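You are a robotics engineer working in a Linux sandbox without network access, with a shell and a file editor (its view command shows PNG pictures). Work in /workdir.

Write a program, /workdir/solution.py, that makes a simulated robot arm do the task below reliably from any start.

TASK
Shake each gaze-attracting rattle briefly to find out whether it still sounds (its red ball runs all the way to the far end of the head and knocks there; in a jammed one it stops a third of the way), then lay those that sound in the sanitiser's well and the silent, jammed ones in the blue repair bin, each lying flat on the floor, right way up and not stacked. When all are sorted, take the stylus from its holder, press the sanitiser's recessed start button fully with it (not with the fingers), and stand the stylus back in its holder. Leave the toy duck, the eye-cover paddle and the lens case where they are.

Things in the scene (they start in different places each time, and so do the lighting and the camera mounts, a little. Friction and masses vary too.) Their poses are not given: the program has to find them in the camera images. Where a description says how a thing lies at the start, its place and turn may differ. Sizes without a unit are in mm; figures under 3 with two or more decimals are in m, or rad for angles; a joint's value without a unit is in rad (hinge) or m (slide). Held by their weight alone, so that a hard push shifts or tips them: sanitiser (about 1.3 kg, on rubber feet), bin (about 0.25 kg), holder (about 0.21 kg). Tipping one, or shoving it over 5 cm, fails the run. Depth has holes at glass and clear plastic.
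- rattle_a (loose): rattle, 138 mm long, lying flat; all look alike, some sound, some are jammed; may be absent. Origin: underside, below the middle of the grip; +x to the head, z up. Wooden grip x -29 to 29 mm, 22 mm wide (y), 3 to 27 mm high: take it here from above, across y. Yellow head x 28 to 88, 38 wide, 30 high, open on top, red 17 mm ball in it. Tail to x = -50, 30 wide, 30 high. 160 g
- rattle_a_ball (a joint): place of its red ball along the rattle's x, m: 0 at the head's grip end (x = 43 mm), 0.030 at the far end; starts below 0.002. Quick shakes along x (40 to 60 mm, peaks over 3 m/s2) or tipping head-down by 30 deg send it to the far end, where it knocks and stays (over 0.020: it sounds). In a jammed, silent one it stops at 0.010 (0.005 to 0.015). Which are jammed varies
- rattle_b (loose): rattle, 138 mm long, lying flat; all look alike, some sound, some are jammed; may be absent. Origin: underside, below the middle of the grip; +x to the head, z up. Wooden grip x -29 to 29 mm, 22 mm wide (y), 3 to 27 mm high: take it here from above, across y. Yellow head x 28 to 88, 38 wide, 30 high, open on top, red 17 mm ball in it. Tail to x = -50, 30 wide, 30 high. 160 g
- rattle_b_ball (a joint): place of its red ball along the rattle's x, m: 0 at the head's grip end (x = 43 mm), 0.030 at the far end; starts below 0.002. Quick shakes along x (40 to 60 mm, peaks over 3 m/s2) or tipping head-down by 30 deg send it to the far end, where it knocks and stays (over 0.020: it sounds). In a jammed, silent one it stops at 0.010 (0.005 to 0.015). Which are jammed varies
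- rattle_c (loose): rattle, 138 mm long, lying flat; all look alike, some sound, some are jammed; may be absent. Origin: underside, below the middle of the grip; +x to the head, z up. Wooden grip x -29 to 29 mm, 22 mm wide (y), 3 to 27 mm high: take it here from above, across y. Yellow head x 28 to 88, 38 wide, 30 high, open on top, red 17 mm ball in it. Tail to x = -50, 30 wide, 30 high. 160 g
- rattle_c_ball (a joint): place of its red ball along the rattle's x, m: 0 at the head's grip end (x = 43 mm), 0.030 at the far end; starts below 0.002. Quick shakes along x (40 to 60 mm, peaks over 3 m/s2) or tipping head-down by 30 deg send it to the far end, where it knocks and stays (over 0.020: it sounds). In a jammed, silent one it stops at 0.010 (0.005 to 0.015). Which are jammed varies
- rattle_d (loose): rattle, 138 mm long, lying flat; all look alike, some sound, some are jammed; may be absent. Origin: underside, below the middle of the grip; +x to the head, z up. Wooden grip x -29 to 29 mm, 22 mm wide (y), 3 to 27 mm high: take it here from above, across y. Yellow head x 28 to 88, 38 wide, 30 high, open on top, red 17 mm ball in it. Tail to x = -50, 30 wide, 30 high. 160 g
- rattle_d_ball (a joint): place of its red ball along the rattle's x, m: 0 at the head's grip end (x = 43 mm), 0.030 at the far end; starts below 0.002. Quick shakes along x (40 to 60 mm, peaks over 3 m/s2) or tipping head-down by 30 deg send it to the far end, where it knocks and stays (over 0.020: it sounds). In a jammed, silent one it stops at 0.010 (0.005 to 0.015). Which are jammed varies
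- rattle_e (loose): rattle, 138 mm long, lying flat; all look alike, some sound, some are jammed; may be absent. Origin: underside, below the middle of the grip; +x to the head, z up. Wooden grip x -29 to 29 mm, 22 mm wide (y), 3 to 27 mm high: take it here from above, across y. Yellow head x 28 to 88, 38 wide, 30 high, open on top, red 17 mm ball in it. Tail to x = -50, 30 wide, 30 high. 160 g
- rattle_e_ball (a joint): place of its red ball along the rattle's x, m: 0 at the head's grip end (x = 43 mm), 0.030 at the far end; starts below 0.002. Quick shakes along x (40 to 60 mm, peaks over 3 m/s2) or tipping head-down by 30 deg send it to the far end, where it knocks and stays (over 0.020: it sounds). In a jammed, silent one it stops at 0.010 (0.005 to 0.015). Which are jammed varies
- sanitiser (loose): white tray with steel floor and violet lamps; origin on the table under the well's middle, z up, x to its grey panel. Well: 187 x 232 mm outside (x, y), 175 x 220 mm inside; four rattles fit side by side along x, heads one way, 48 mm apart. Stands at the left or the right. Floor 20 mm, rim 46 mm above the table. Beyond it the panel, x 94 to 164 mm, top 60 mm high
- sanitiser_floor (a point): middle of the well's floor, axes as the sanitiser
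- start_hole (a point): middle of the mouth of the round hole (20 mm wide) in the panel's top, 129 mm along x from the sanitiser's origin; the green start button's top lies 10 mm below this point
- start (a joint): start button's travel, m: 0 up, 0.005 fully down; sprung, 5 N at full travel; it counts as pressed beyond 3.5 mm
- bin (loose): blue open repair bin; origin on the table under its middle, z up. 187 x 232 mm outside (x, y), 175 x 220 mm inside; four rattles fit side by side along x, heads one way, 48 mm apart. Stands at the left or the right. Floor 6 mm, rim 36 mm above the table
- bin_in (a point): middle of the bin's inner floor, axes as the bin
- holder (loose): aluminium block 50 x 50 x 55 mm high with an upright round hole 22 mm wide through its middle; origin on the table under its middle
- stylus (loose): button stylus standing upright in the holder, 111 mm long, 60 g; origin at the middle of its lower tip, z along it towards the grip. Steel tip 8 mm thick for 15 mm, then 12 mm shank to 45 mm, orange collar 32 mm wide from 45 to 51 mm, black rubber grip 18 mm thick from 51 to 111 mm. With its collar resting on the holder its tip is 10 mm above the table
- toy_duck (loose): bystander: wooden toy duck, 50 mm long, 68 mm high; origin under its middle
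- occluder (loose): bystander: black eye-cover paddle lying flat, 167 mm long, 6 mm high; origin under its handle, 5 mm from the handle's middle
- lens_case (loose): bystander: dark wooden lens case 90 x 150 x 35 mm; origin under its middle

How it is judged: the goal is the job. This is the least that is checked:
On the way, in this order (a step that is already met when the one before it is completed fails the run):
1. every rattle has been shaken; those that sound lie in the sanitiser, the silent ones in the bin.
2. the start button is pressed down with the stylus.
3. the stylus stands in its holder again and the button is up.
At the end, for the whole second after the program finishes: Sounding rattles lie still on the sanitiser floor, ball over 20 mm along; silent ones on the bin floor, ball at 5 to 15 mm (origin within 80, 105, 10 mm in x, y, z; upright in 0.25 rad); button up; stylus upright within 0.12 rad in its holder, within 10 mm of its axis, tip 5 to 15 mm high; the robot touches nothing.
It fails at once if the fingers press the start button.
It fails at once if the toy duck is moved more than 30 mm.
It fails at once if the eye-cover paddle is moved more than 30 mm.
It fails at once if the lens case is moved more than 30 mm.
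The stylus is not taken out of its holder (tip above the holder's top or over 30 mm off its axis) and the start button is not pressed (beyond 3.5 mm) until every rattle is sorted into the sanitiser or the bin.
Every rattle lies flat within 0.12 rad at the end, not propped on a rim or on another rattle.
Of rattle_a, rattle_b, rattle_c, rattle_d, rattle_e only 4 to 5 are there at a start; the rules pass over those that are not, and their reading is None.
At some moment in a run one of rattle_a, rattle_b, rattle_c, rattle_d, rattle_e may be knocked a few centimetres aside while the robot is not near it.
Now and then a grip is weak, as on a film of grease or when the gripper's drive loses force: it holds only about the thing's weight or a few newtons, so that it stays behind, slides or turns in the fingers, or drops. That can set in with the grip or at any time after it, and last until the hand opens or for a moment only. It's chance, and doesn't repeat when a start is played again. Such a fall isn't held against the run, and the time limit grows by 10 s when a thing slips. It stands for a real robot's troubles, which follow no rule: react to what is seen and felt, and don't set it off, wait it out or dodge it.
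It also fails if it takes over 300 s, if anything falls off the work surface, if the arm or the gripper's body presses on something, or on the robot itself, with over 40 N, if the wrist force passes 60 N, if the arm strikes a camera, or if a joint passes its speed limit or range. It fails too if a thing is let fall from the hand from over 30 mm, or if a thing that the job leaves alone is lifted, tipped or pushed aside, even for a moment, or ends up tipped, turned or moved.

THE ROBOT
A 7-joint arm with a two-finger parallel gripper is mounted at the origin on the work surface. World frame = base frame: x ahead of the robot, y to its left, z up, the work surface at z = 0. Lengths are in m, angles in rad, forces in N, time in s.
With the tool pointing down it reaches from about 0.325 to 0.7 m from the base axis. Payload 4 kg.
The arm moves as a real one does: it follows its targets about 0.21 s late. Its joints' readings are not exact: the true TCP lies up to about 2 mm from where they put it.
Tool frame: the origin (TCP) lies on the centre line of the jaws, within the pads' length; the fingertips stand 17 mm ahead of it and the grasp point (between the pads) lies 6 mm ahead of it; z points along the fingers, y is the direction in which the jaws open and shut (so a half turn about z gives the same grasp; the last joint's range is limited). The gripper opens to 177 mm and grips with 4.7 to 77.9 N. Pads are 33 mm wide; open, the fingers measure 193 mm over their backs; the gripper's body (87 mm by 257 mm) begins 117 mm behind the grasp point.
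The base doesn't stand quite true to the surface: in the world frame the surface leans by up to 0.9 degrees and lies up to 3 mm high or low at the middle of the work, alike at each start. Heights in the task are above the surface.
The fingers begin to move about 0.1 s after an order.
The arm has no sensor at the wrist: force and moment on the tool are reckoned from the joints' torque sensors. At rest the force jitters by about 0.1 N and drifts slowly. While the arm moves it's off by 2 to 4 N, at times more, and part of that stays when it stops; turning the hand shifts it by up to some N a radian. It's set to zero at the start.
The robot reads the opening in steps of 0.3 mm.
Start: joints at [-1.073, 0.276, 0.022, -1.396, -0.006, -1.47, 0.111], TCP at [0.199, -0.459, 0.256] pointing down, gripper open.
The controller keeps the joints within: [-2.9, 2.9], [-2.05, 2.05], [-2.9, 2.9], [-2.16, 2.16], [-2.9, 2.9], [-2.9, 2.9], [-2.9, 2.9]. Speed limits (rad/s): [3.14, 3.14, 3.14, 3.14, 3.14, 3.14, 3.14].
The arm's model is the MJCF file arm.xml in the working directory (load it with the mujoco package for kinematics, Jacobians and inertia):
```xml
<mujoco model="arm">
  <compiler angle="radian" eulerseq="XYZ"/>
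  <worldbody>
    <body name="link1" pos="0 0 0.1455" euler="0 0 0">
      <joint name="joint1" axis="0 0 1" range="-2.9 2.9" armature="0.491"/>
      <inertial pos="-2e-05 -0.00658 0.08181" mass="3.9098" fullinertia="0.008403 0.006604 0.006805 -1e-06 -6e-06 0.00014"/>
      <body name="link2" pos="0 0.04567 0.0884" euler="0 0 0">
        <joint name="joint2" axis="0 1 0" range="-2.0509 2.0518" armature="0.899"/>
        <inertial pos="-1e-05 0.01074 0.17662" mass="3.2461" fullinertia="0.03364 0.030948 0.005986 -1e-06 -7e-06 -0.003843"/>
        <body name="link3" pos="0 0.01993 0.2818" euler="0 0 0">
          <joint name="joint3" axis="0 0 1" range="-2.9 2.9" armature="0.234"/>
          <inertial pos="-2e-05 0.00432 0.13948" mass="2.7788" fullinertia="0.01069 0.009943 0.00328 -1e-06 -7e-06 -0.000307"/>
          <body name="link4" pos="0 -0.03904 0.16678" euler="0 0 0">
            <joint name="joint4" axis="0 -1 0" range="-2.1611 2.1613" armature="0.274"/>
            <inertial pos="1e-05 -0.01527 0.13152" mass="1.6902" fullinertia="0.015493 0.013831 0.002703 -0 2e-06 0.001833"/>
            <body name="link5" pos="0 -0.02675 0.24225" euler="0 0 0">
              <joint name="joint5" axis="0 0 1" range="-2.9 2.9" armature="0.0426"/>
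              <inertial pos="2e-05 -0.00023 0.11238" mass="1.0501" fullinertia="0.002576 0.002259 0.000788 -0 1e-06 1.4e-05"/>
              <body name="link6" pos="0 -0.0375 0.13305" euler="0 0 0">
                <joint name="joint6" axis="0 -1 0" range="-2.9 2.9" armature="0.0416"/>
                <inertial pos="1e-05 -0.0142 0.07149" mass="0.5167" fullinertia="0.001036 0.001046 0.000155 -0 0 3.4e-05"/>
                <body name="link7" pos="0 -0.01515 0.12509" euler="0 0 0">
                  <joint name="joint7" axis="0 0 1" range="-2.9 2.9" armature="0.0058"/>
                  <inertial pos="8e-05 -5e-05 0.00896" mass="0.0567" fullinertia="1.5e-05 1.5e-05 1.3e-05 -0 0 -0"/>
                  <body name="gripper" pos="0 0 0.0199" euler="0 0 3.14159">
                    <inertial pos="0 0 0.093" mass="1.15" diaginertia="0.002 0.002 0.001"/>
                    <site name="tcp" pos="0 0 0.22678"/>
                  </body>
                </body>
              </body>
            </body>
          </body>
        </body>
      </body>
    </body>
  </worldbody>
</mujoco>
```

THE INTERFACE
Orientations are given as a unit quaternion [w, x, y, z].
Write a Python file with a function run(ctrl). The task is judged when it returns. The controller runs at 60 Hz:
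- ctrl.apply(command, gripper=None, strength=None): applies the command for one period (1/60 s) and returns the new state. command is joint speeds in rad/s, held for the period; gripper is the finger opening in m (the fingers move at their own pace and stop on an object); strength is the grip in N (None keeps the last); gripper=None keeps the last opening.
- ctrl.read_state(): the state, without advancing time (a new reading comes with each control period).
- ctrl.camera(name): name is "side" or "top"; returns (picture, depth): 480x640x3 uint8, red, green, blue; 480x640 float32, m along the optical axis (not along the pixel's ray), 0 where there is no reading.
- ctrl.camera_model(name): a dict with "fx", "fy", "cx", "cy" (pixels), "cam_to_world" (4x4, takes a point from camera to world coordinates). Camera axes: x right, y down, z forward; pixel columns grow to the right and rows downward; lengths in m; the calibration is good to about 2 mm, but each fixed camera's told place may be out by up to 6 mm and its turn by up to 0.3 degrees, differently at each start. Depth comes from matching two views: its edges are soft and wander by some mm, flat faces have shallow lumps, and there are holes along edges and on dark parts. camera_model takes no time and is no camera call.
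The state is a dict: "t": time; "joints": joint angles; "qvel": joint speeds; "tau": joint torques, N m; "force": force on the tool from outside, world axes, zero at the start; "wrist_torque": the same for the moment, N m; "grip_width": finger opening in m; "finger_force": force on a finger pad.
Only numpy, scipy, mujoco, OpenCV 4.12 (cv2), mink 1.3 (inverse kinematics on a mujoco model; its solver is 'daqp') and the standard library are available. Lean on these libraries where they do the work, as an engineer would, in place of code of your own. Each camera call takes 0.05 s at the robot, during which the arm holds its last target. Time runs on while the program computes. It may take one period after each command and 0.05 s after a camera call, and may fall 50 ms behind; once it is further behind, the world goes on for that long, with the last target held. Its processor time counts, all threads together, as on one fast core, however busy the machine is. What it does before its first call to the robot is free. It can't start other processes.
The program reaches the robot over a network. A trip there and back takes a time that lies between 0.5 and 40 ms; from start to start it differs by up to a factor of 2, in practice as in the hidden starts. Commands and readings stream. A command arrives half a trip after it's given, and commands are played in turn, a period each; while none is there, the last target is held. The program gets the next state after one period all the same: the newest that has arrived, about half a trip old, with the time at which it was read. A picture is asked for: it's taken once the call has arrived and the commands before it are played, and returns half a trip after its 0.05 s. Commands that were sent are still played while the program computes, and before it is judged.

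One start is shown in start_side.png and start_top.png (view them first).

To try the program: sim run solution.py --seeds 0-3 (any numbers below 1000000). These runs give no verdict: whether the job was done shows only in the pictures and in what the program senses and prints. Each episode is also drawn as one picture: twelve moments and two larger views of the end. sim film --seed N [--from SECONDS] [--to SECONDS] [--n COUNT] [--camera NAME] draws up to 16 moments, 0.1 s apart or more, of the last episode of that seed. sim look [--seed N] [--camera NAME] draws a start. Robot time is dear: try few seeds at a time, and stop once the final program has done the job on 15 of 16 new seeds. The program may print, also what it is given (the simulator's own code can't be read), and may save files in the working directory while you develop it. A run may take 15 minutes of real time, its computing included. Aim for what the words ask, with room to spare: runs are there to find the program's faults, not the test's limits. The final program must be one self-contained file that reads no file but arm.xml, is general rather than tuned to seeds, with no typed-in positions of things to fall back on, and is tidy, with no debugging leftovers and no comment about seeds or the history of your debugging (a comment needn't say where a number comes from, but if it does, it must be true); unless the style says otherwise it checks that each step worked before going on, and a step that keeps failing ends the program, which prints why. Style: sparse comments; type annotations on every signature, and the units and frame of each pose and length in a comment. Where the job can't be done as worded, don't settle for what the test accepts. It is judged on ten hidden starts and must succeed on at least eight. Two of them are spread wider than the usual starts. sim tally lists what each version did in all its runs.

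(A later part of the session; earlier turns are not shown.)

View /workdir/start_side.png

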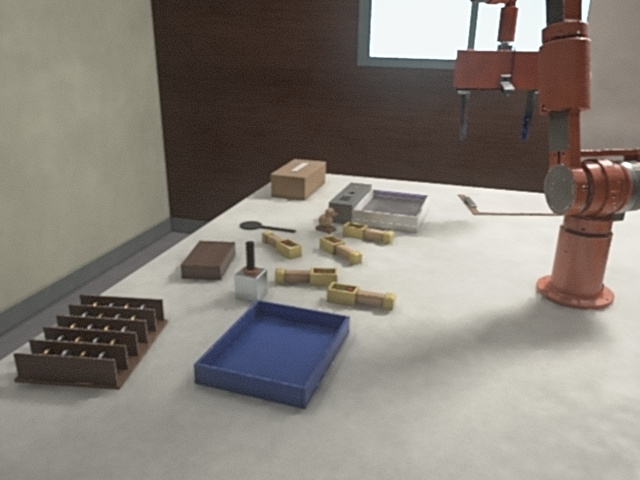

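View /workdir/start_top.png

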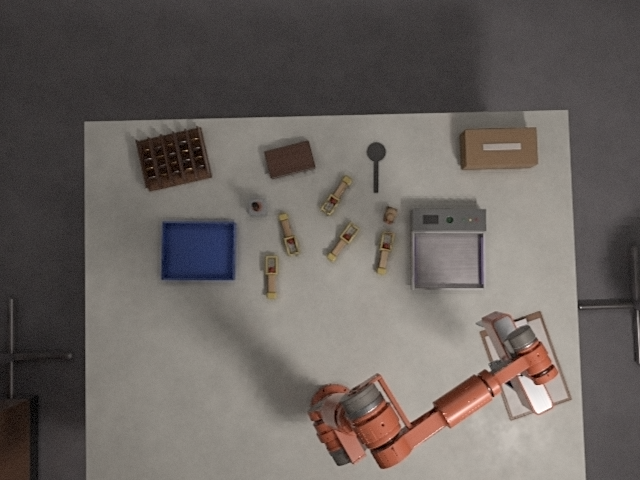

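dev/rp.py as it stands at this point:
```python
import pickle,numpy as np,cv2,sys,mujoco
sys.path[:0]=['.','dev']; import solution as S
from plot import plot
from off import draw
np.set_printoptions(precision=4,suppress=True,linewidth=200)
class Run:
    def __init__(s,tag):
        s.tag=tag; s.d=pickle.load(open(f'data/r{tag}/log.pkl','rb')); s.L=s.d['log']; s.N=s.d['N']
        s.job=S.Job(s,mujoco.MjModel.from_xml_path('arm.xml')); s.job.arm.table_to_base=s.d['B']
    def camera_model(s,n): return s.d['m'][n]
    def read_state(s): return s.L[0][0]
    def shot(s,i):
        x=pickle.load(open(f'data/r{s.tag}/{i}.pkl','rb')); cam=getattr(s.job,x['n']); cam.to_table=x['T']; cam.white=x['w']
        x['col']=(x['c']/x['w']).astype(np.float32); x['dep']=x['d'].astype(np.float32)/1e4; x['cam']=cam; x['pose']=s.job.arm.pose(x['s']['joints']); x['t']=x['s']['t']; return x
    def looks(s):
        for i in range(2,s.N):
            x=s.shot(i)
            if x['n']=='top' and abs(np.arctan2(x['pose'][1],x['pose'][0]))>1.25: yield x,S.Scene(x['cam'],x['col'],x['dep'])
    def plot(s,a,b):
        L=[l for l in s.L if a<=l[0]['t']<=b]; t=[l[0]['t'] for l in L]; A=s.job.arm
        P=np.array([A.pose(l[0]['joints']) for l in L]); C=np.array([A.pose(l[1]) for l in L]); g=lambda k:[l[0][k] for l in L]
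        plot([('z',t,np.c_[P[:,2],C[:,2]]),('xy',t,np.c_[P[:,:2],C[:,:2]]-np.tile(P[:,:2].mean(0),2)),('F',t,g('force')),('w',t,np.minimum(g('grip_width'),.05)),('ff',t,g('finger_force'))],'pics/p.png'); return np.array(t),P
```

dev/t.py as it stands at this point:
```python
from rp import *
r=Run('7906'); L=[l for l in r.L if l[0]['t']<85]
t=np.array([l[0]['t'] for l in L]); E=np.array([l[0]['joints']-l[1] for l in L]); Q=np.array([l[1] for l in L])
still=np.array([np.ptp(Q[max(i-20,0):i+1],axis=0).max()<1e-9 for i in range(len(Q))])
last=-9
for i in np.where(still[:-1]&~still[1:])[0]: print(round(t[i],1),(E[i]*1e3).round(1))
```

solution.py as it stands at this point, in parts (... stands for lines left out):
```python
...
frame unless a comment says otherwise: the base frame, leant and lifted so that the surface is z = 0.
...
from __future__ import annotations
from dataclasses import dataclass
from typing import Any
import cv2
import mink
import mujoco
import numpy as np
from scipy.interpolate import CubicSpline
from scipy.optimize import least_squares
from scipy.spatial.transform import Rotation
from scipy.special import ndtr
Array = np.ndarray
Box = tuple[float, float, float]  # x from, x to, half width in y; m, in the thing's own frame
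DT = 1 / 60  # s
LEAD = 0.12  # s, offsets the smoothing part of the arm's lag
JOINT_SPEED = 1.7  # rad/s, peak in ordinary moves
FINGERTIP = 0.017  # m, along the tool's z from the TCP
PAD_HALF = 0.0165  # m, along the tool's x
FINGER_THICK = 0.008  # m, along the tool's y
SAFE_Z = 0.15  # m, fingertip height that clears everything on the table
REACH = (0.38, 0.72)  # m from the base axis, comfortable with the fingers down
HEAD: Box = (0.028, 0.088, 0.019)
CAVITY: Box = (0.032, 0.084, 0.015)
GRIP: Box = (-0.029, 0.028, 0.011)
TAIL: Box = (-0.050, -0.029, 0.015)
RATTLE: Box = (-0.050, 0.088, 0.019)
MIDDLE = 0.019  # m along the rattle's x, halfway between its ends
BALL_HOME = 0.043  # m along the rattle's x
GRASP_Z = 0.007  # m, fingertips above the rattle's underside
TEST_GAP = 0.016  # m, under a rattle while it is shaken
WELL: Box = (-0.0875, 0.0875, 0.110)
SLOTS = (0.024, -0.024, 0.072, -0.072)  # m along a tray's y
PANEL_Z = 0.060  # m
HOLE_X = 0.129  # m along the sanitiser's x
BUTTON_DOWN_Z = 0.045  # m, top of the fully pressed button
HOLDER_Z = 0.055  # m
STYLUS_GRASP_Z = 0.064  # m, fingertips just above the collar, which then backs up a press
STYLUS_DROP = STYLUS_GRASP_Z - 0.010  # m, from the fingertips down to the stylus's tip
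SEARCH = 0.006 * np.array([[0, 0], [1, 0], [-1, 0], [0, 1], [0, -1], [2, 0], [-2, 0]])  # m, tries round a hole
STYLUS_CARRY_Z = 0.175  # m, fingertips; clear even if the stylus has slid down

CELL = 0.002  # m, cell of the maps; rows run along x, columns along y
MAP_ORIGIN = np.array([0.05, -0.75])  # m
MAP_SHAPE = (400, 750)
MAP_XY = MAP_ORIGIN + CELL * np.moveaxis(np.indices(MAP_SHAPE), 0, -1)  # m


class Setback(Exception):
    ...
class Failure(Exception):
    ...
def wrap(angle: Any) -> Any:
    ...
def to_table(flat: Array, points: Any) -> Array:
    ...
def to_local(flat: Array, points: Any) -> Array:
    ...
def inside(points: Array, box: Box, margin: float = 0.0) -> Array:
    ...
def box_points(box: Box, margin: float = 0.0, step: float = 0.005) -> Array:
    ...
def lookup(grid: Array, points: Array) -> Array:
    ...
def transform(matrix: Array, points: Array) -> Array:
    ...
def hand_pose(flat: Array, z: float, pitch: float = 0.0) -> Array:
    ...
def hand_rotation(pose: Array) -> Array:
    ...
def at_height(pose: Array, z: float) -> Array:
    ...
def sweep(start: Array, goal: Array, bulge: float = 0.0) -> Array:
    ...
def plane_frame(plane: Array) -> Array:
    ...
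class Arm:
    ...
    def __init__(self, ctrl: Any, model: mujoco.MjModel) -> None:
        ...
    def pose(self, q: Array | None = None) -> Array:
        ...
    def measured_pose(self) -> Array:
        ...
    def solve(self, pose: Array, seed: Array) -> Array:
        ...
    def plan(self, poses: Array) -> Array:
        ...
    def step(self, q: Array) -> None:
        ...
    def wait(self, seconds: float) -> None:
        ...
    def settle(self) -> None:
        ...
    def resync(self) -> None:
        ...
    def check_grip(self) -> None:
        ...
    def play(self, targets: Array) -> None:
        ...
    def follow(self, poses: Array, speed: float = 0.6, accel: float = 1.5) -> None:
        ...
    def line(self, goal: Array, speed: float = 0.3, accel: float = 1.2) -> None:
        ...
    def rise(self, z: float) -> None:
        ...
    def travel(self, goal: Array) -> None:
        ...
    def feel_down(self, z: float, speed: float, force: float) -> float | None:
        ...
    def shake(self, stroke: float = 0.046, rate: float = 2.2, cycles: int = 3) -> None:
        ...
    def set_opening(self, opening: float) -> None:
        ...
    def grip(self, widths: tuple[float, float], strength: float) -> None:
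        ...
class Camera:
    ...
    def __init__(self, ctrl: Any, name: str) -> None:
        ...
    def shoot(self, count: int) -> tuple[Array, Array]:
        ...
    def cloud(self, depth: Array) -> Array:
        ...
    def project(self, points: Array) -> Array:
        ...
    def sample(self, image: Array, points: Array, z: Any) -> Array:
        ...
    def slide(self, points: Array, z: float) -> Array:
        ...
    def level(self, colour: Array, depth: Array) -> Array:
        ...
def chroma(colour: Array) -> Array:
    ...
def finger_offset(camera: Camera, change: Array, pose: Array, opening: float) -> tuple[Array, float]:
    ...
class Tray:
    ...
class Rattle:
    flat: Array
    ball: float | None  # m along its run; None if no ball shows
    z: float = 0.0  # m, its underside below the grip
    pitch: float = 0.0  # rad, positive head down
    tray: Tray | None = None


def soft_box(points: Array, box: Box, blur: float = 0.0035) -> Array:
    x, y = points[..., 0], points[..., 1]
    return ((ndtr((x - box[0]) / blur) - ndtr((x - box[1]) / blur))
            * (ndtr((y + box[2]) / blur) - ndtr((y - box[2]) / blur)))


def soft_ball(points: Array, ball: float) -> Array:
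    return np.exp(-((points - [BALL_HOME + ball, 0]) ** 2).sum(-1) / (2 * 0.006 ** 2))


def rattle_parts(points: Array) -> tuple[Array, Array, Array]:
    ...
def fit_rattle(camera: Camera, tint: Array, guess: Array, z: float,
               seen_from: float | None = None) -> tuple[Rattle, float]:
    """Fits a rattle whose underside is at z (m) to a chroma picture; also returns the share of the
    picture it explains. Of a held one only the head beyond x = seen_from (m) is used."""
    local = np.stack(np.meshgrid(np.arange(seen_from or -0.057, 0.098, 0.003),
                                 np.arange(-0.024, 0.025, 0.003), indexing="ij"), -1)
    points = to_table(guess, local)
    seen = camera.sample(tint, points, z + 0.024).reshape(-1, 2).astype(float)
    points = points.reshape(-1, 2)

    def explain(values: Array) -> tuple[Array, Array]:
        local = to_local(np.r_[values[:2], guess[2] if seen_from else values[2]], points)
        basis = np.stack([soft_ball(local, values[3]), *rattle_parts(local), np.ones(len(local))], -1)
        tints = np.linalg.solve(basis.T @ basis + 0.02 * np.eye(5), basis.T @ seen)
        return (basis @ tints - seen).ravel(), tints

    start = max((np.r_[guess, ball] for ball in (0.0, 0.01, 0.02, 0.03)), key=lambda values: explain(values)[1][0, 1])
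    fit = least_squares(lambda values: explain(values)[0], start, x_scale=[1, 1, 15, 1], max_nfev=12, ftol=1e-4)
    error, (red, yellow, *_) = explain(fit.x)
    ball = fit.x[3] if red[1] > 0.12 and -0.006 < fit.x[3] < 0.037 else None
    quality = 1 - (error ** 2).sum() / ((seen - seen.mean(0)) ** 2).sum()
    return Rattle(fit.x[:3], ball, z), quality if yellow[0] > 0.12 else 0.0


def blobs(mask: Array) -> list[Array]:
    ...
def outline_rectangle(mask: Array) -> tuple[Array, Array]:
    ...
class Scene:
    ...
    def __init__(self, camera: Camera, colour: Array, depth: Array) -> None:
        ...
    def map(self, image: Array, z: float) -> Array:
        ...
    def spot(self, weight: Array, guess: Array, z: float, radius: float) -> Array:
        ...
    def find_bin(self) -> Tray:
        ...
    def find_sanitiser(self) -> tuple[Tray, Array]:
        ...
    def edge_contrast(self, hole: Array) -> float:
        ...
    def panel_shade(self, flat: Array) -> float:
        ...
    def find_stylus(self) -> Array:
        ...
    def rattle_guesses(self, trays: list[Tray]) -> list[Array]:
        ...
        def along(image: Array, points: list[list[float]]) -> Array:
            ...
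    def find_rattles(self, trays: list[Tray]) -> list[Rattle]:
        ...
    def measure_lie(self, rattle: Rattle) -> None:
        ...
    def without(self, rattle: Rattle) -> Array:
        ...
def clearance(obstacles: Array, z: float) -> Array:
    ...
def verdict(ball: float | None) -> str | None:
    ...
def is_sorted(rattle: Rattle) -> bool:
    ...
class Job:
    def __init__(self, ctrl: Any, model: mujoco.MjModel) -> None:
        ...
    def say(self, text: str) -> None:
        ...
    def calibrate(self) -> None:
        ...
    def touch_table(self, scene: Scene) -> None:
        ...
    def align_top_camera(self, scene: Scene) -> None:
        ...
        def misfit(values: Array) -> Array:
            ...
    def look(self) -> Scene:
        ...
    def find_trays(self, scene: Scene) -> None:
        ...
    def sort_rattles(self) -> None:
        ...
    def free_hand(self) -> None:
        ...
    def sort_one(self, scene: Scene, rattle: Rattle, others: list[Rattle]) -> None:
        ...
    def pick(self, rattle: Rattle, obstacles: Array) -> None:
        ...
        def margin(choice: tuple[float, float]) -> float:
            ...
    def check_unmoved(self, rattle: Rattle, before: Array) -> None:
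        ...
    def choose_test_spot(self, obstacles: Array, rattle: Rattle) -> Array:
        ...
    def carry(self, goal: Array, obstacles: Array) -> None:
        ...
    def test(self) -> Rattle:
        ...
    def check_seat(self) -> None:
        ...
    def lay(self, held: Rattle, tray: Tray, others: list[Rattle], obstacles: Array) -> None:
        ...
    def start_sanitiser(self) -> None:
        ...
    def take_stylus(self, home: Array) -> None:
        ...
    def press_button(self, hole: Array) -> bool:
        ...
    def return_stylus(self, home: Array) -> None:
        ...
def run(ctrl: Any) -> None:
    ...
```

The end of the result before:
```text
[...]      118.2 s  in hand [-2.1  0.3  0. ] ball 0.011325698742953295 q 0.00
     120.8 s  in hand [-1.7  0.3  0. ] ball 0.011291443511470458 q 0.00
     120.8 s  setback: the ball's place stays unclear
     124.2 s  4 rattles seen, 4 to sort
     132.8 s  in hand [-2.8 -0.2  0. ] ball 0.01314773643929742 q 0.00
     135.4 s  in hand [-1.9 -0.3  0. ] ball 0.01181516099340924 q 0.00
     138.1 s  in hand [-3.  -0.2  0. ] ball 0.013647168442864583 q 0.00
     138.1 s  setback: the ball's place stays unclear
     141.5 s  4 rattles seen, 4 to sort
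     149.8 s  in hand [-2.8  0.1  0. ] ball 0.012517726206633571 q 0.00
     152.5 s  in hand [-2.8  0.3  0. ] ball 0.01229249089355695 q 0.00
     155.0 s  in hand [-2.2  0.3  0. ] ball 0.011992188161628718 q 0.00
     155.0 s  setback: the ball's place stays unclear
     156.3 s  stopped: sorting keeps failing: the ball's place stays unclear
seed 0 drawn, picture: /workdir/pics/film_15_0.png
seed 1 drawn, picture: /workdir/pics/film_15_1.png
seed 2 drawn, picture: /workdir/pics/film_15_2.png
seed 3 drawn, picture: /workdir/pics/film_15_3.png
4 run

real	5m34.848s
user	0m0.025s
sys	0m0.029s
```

```bash
cd /workdir; cat > dev/t.py <<'E'
from rp import *
o=[]
for tag in('7906','0390','1817','4847'):
  r=Run(tag); row=[]
  for i in range(r.N):
    x=r.shot(i)
    if x['n']=='top' and x['pose'][2]<.1 and len(row)<4 and (tag in('7906','0390') or i%2==0):
        loc=np.stack(np.meshgrid(np.arange(0,.11,.0005),np.arange(-.04,.04,.0005)),-1); p=x['pose']; P=S.to_table(p[[0,1,3]],loc)
        c=x['cam'].sample(x['col'],P,p[2]+.017); t=S.chroma(c); print(tag,i,x['t'],p,t[...,0].max(),t[70:90,90:,1].max())
        row.append(np.hstack([c*170,128+400*np.dstack([t[...,1],t[...,0],0*t[...,0]])]))
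  o.append(np.hstack(row))
cv2.imwrite('pics/o.png',np.clip(np.vstack(o),0,255).astype(np.uint8)[...,::-1]); Run('1817').plot(132,142)
E
python dev/t.py
```

View /workdir/pics/o.png

View /workdir/pics/p.png

View /workdir/pics/film_15_1.png

```text
7906 11 31.0167 [ 0.4299  0.0908  0.0232 -1.79    0.0013] 0.13524297 0.23632228
7906 15 48.7 [ 0.4298  0.0909  0.0232 -1.7908  0.0014] 0.1334545 0.24214658
7906 19 67.2 [ 0.5093  0.0908  0.0226 -1.5738 -0.0001] 0.14894402 0.22909355
7906 23 85.625 [ 0.5093  0.0908  0.0226 -1.5742  0.0001] 0.13880152 0.26016048
0390 14 41.8667 [ 0.4091  0.0904  0.0228 -1.5315 -0.0005] 0.16072696 0.1804359
0390 18 61.0417 [ 0.4505  0.0908  0.0237 -1.8005  0.0009] 0.112642646 0.24533993
0390 22 81.5917 [ 0.4506  0.0909  0.0236 -1.8008  0.0011] 0.103682786 0.26612735
0390 26 101.8583 [ 0.4891  0.1107  0.0228 -1.2769  0.0004] 0.16830909 0.24411279
1817 12 34.9083 [ 0.41    0.1107  0.0238 -1.2365  0.0004] 0.11024141 0.2789173
1817 18 51.7333 [ 0.4095  0.1108  0.0232 -1.4831  0.0006] 0.10706735 0.18136582
1817 24 68.4333 [ 0.4096  0.1109  0.0232 -1.4856  0.0007] 0.11164987 0.18367115
1817 30 85.2333 [ 0.4096  0.1109  0.0232 -1.4856  0.0007] 0.111079514 0.18791702
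4847 12 33.5917 [ 0.3903  0.0908  0.023  -1.0174  0.0003] 0.10443449 0.22015107
4847 18 50.4833 [ 0.3905  0.0908  0.023  -1.0175  0.0001] 0.10238844 0.22164854
4847 24 67.8167 [ 0.4108  0.0908  0.0239 -1.2817 -0.0001] 0.07370791 0.16977975
4847 30 84.8917 [ 0.3908  0.0909  0.0239 -1.2715  0.0001] 0.07989699 0.21779767
```

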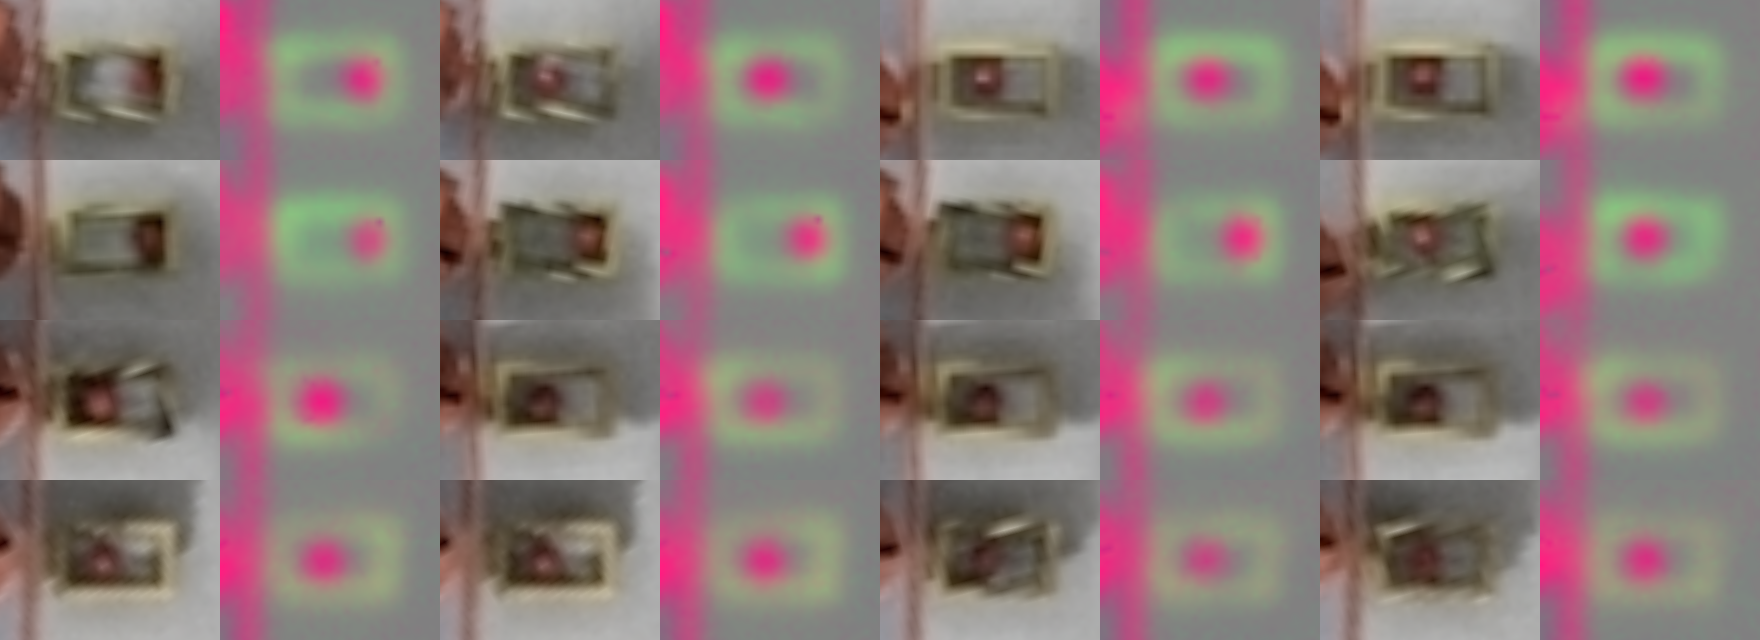

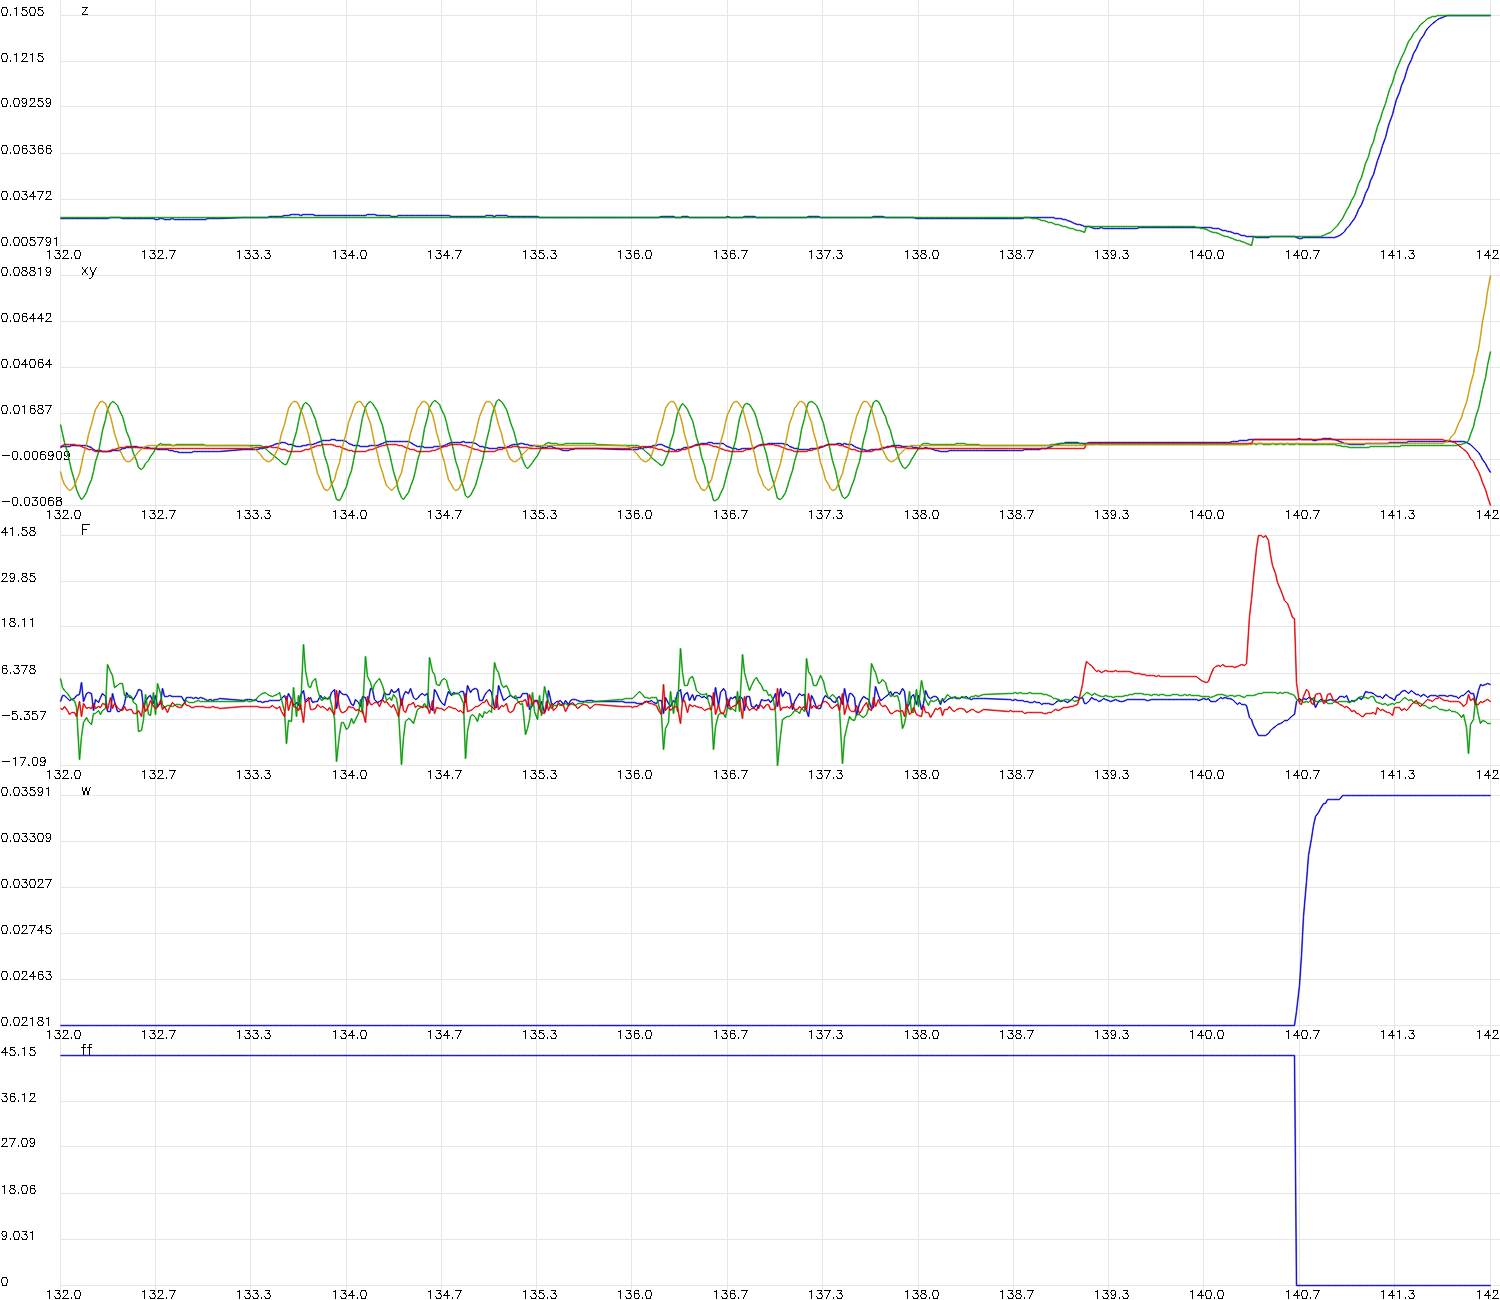

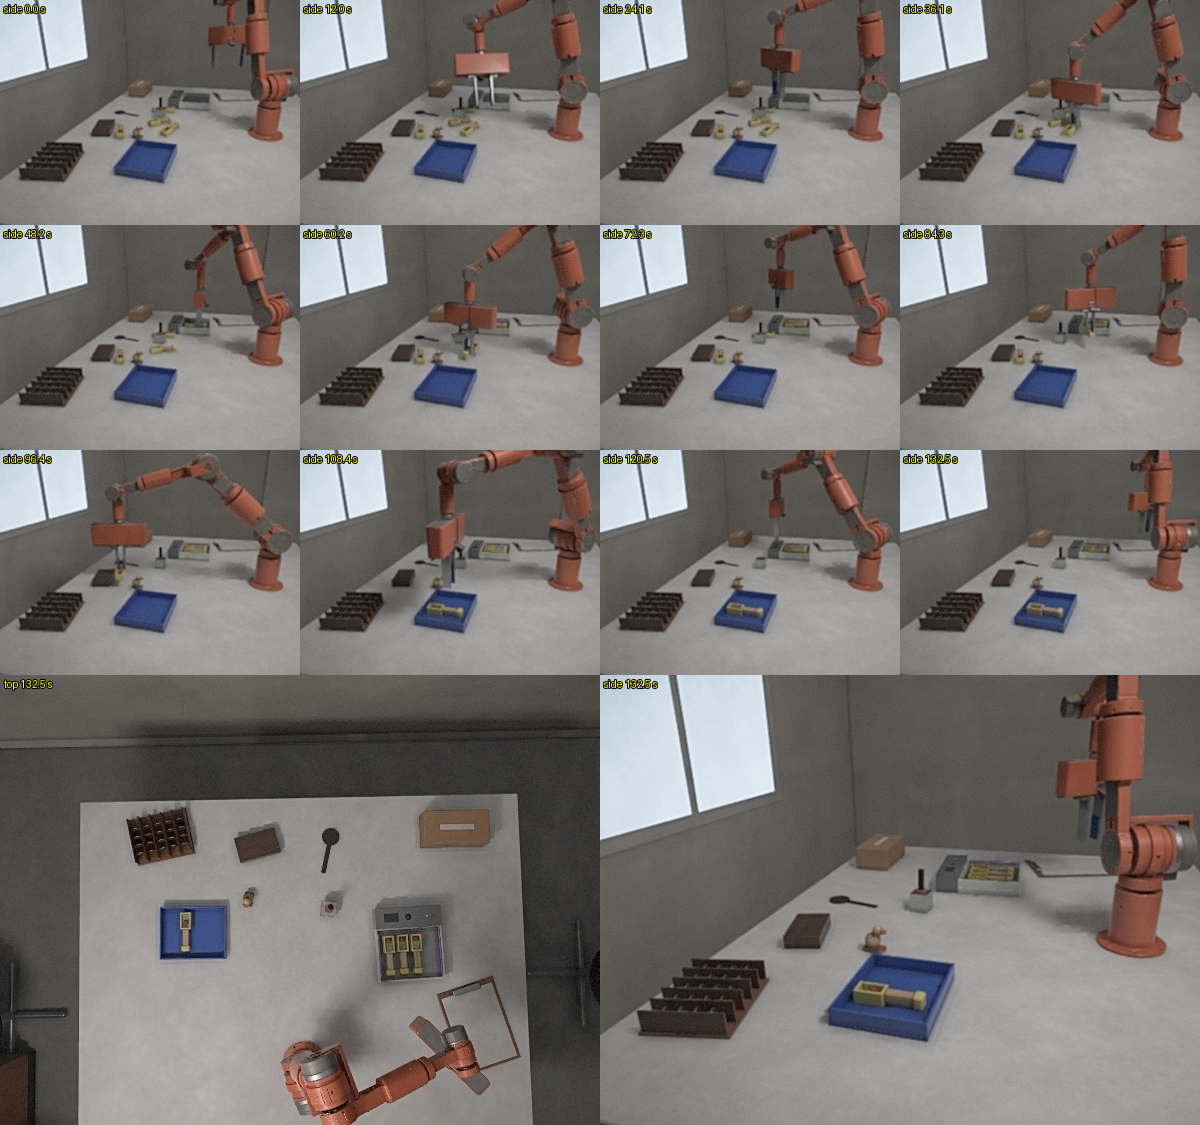

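```bash
cd /workdir; python - <<'E'
s=open('solution.py').read()
def rep(a,b):
    global s
    assert a in s,a
    s=s.replace(a,b)
rep("    start = max((np.r_[guess, ball] for ball in (0.0, 0.01, 0.02, 0.03)), key=lambda values: explain(values)[1][0, 1])\n",
"    starts = [np.r_[guess, ball] for ball in (0.0, 0.01, 0.02, 0.03)]\n    start = min(starts, key=lambda values: np.linalg.norm(explain(values)[0]))\n")
rep("red[1] > 0.12","red[1] > 0.08"); rep("yellow[0] > 0.12","yellow[0] > 0.05")
rep("def soft_box(points: Array, box: Box, blur: float = 0.0035) -> Array:","def soft_box(points: Array, box: Box) -> Array:")
s=s.replace("/ blur)","/ BLUR)").replace("(2 * 0.006 ** 2)","(2 * BALL_BLUR ** 2)")
rep("CELL = 0.002","BLUR = 0.0035  # m, of colour in the top camera's pictures\nBALL_BLUR = 0.006  # m\nCELL = 0.002")
open('solution.py','w').write(s)
E
cat > dev/t.py <<'E'
from rp import *
H=[];K=[]
for tag in('7906','0390','1817','4847'):
  r=Run(tag)
  for i in range(r.N):
    x=r.shot(i)
    if x['n']=='top' and x['pose'][2]<.1: x['T']=x['T'].copy(); H.append(x)
  for x,sc in list(r.looks())[-3:]:
    r.job.find_trays(sc); K+=[(sc,q) for q in sc.find_rattles(list(r.job.trays.values()))]
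for b,bb in((.0035,.006),(.0045,.006),(.0045,.0068),(.0053,.0068)):
  S.BLUR,S.BALL_BLUR=b,bb
  for sf in(.046,.043):
    R=[]
    for x in H:
        p=x['pose']; h,q=S.fit_rattle(x['cam'],S.chroma(x['col']),p[[0,1,3]],p[2]-.007,sf); R.append([*S.to_local(p[[0,1,3]],h.flat[:2]),h.ball or -1,q/1000])
    R=np.array(R)*1000; j=R[:,2]<20; print(b,bb,sf,R[j].mean(0).round(2),R[j].std(0).round(2),R[j].min(0).round(2),R[~j].mean(0).round(2),(~j).sum())
  F=[S.fit_rattle(sc.camera,sc.tint,q.flat,q.z) for sc,q in K]; print('  ',np.mean([f[1] for f in F]),np.min([f[1] for f in F]),np.sort([round(f[0].ball*1000,1) for f in F]))
E
python dev/t.py
```

```text
0.0035 0.006 0.046 [-2.53  0.48 12.45  0.92] [0.85 0.6  0.72 0.01] [-6.11 -1.04 11.17  0.9 ] [-0.22 -0.66 30.07  0.92] 4
0.0035 0.006 0.043 [-2.01  0.48 -7.01  0.9 ] [  5.11   0.59 139.05   0.13] [   -6.53    -1.01 -1000.       0.  ] [-0.14 -0.66 29.95  0.91] 4
   0.874603773311938 0.7628010278822606 [-0.6 -0.5 -0.5 -0.4 -0.3 -0.3  0.4  0.4  0.5  1.3  1.3  1.3  1.4  1.5  1.5  2.5  2.7  2.8  9.3  9.3  9.4  9.7  9.7  9.7  9.7  9.8  9.8  9.8  9.8  9.8  9.9  9.9  9.9  9.9 10.  10.  28.2 28.3 28.3
 29.2 29.3 29.3 29.4 29.6 29.6 29.7 29.8 29.9]
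0.0045 0.006 0.046 [-1.97  0.47 -6.92  0.92] [  4.89   0.59 139.06   0.13] [   -5.14    -1.04 -1000.       0.  ] [-0.11 -0.65 30.01  0.93] 4
0.0045 0.006 0.043 [-2.12  0.47 -6.94  0.91] [  5.07   0.58 139.06   0.13] [   -5.78    -1.01 -1000.       0.  ] [-0.04 -0.66 29.88  0.92] 4
   0.9052977460730052 0.7966308003955005 [-0.6 -0.5 -0.5 -0.3 -0.3 -0.3  0.4  0.4  0.5  1.2  1.2  1.2  1.3  1.4  1.4  2.5  2.6  2.7  9.2  9.3  9.4  9.6  9.6  9.7  9.7  9.7  9.7  9.8  9.8  9.8  9.8  9.9  9.9  9.9  9.9  9.9 28.4 28.5 28.5
 29.4 29.4 29.5 29.5 29.8 29.8 29.8 29.9 30. ]
0.0045 0.0068 0.046 [-2.    0.46 11.81  0.95] [1.02 0.59 0.94 0.02] [-6.86 -1.02 10.3   0.92] [-0.23 -0.66 30.1   0.95] 4
0.0045 0.0068 0.043 [-2.    0.46 11.68  0.95] [0.84 0.58 0.87 0.02] [-4.54 -1.   10.04  0.91] [-0.12 -0.65 29.95  0.95] 4
   0.9183973567990348 0.8007627099003602 [-0.6 -0.5 -0.4 -0.3 -0.2 -0.2  0.4  0.5  0.6  1.1  1.1  1.2  1.3  1.3  1.3  2.4  2.5  2.7  9.   9.1  9.2  9.6  9.6  9.6  9.6  9.6  9.7  9.7  9.7  9.7  9.8  9.8  9.8  9.8  9.8  9.8 28.4 28.5 28.5
 29.3 29.4 29.5 29.5 29.8 29.8 29.9 29.9 30. ]
0.0053 0.0068 0.046 [-1.93  0.46 11.71  0.95] [0.85 0.59 0.83 0.02] [-4.49 -1.03 10.15  0.92] [-0.05 -0.66 29.94  0.96] 4
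0.0053 0.0068 0.043 [-1.99  0.46 11.63  0.95] [1.02 0.59 0.91 0.02] [-6.05 -1.   10.03  0.92] [ 0.03 -0.65 29.83  0.95] 4
   0.9313215562323105 0.8143797044377821 [-0.6 -0.5 -0.4 -0.3 -0.2 -0.2  0.4  0.5  0.6  1.1  1.1  1.2  1.3  1.3  1.3  2.4  2.5  2.7  9.   9.1  9.1  9.5  9.5  9.5  9.5  9.6  9.6  9.6  9.6  9.7  9.7  9.7  9.7  9.7  9.8  9.8 28.5 28.6 28.6
 29.4 29.5 29.5 29.6 29.9 29.9 29.9 30.  30.1]
```

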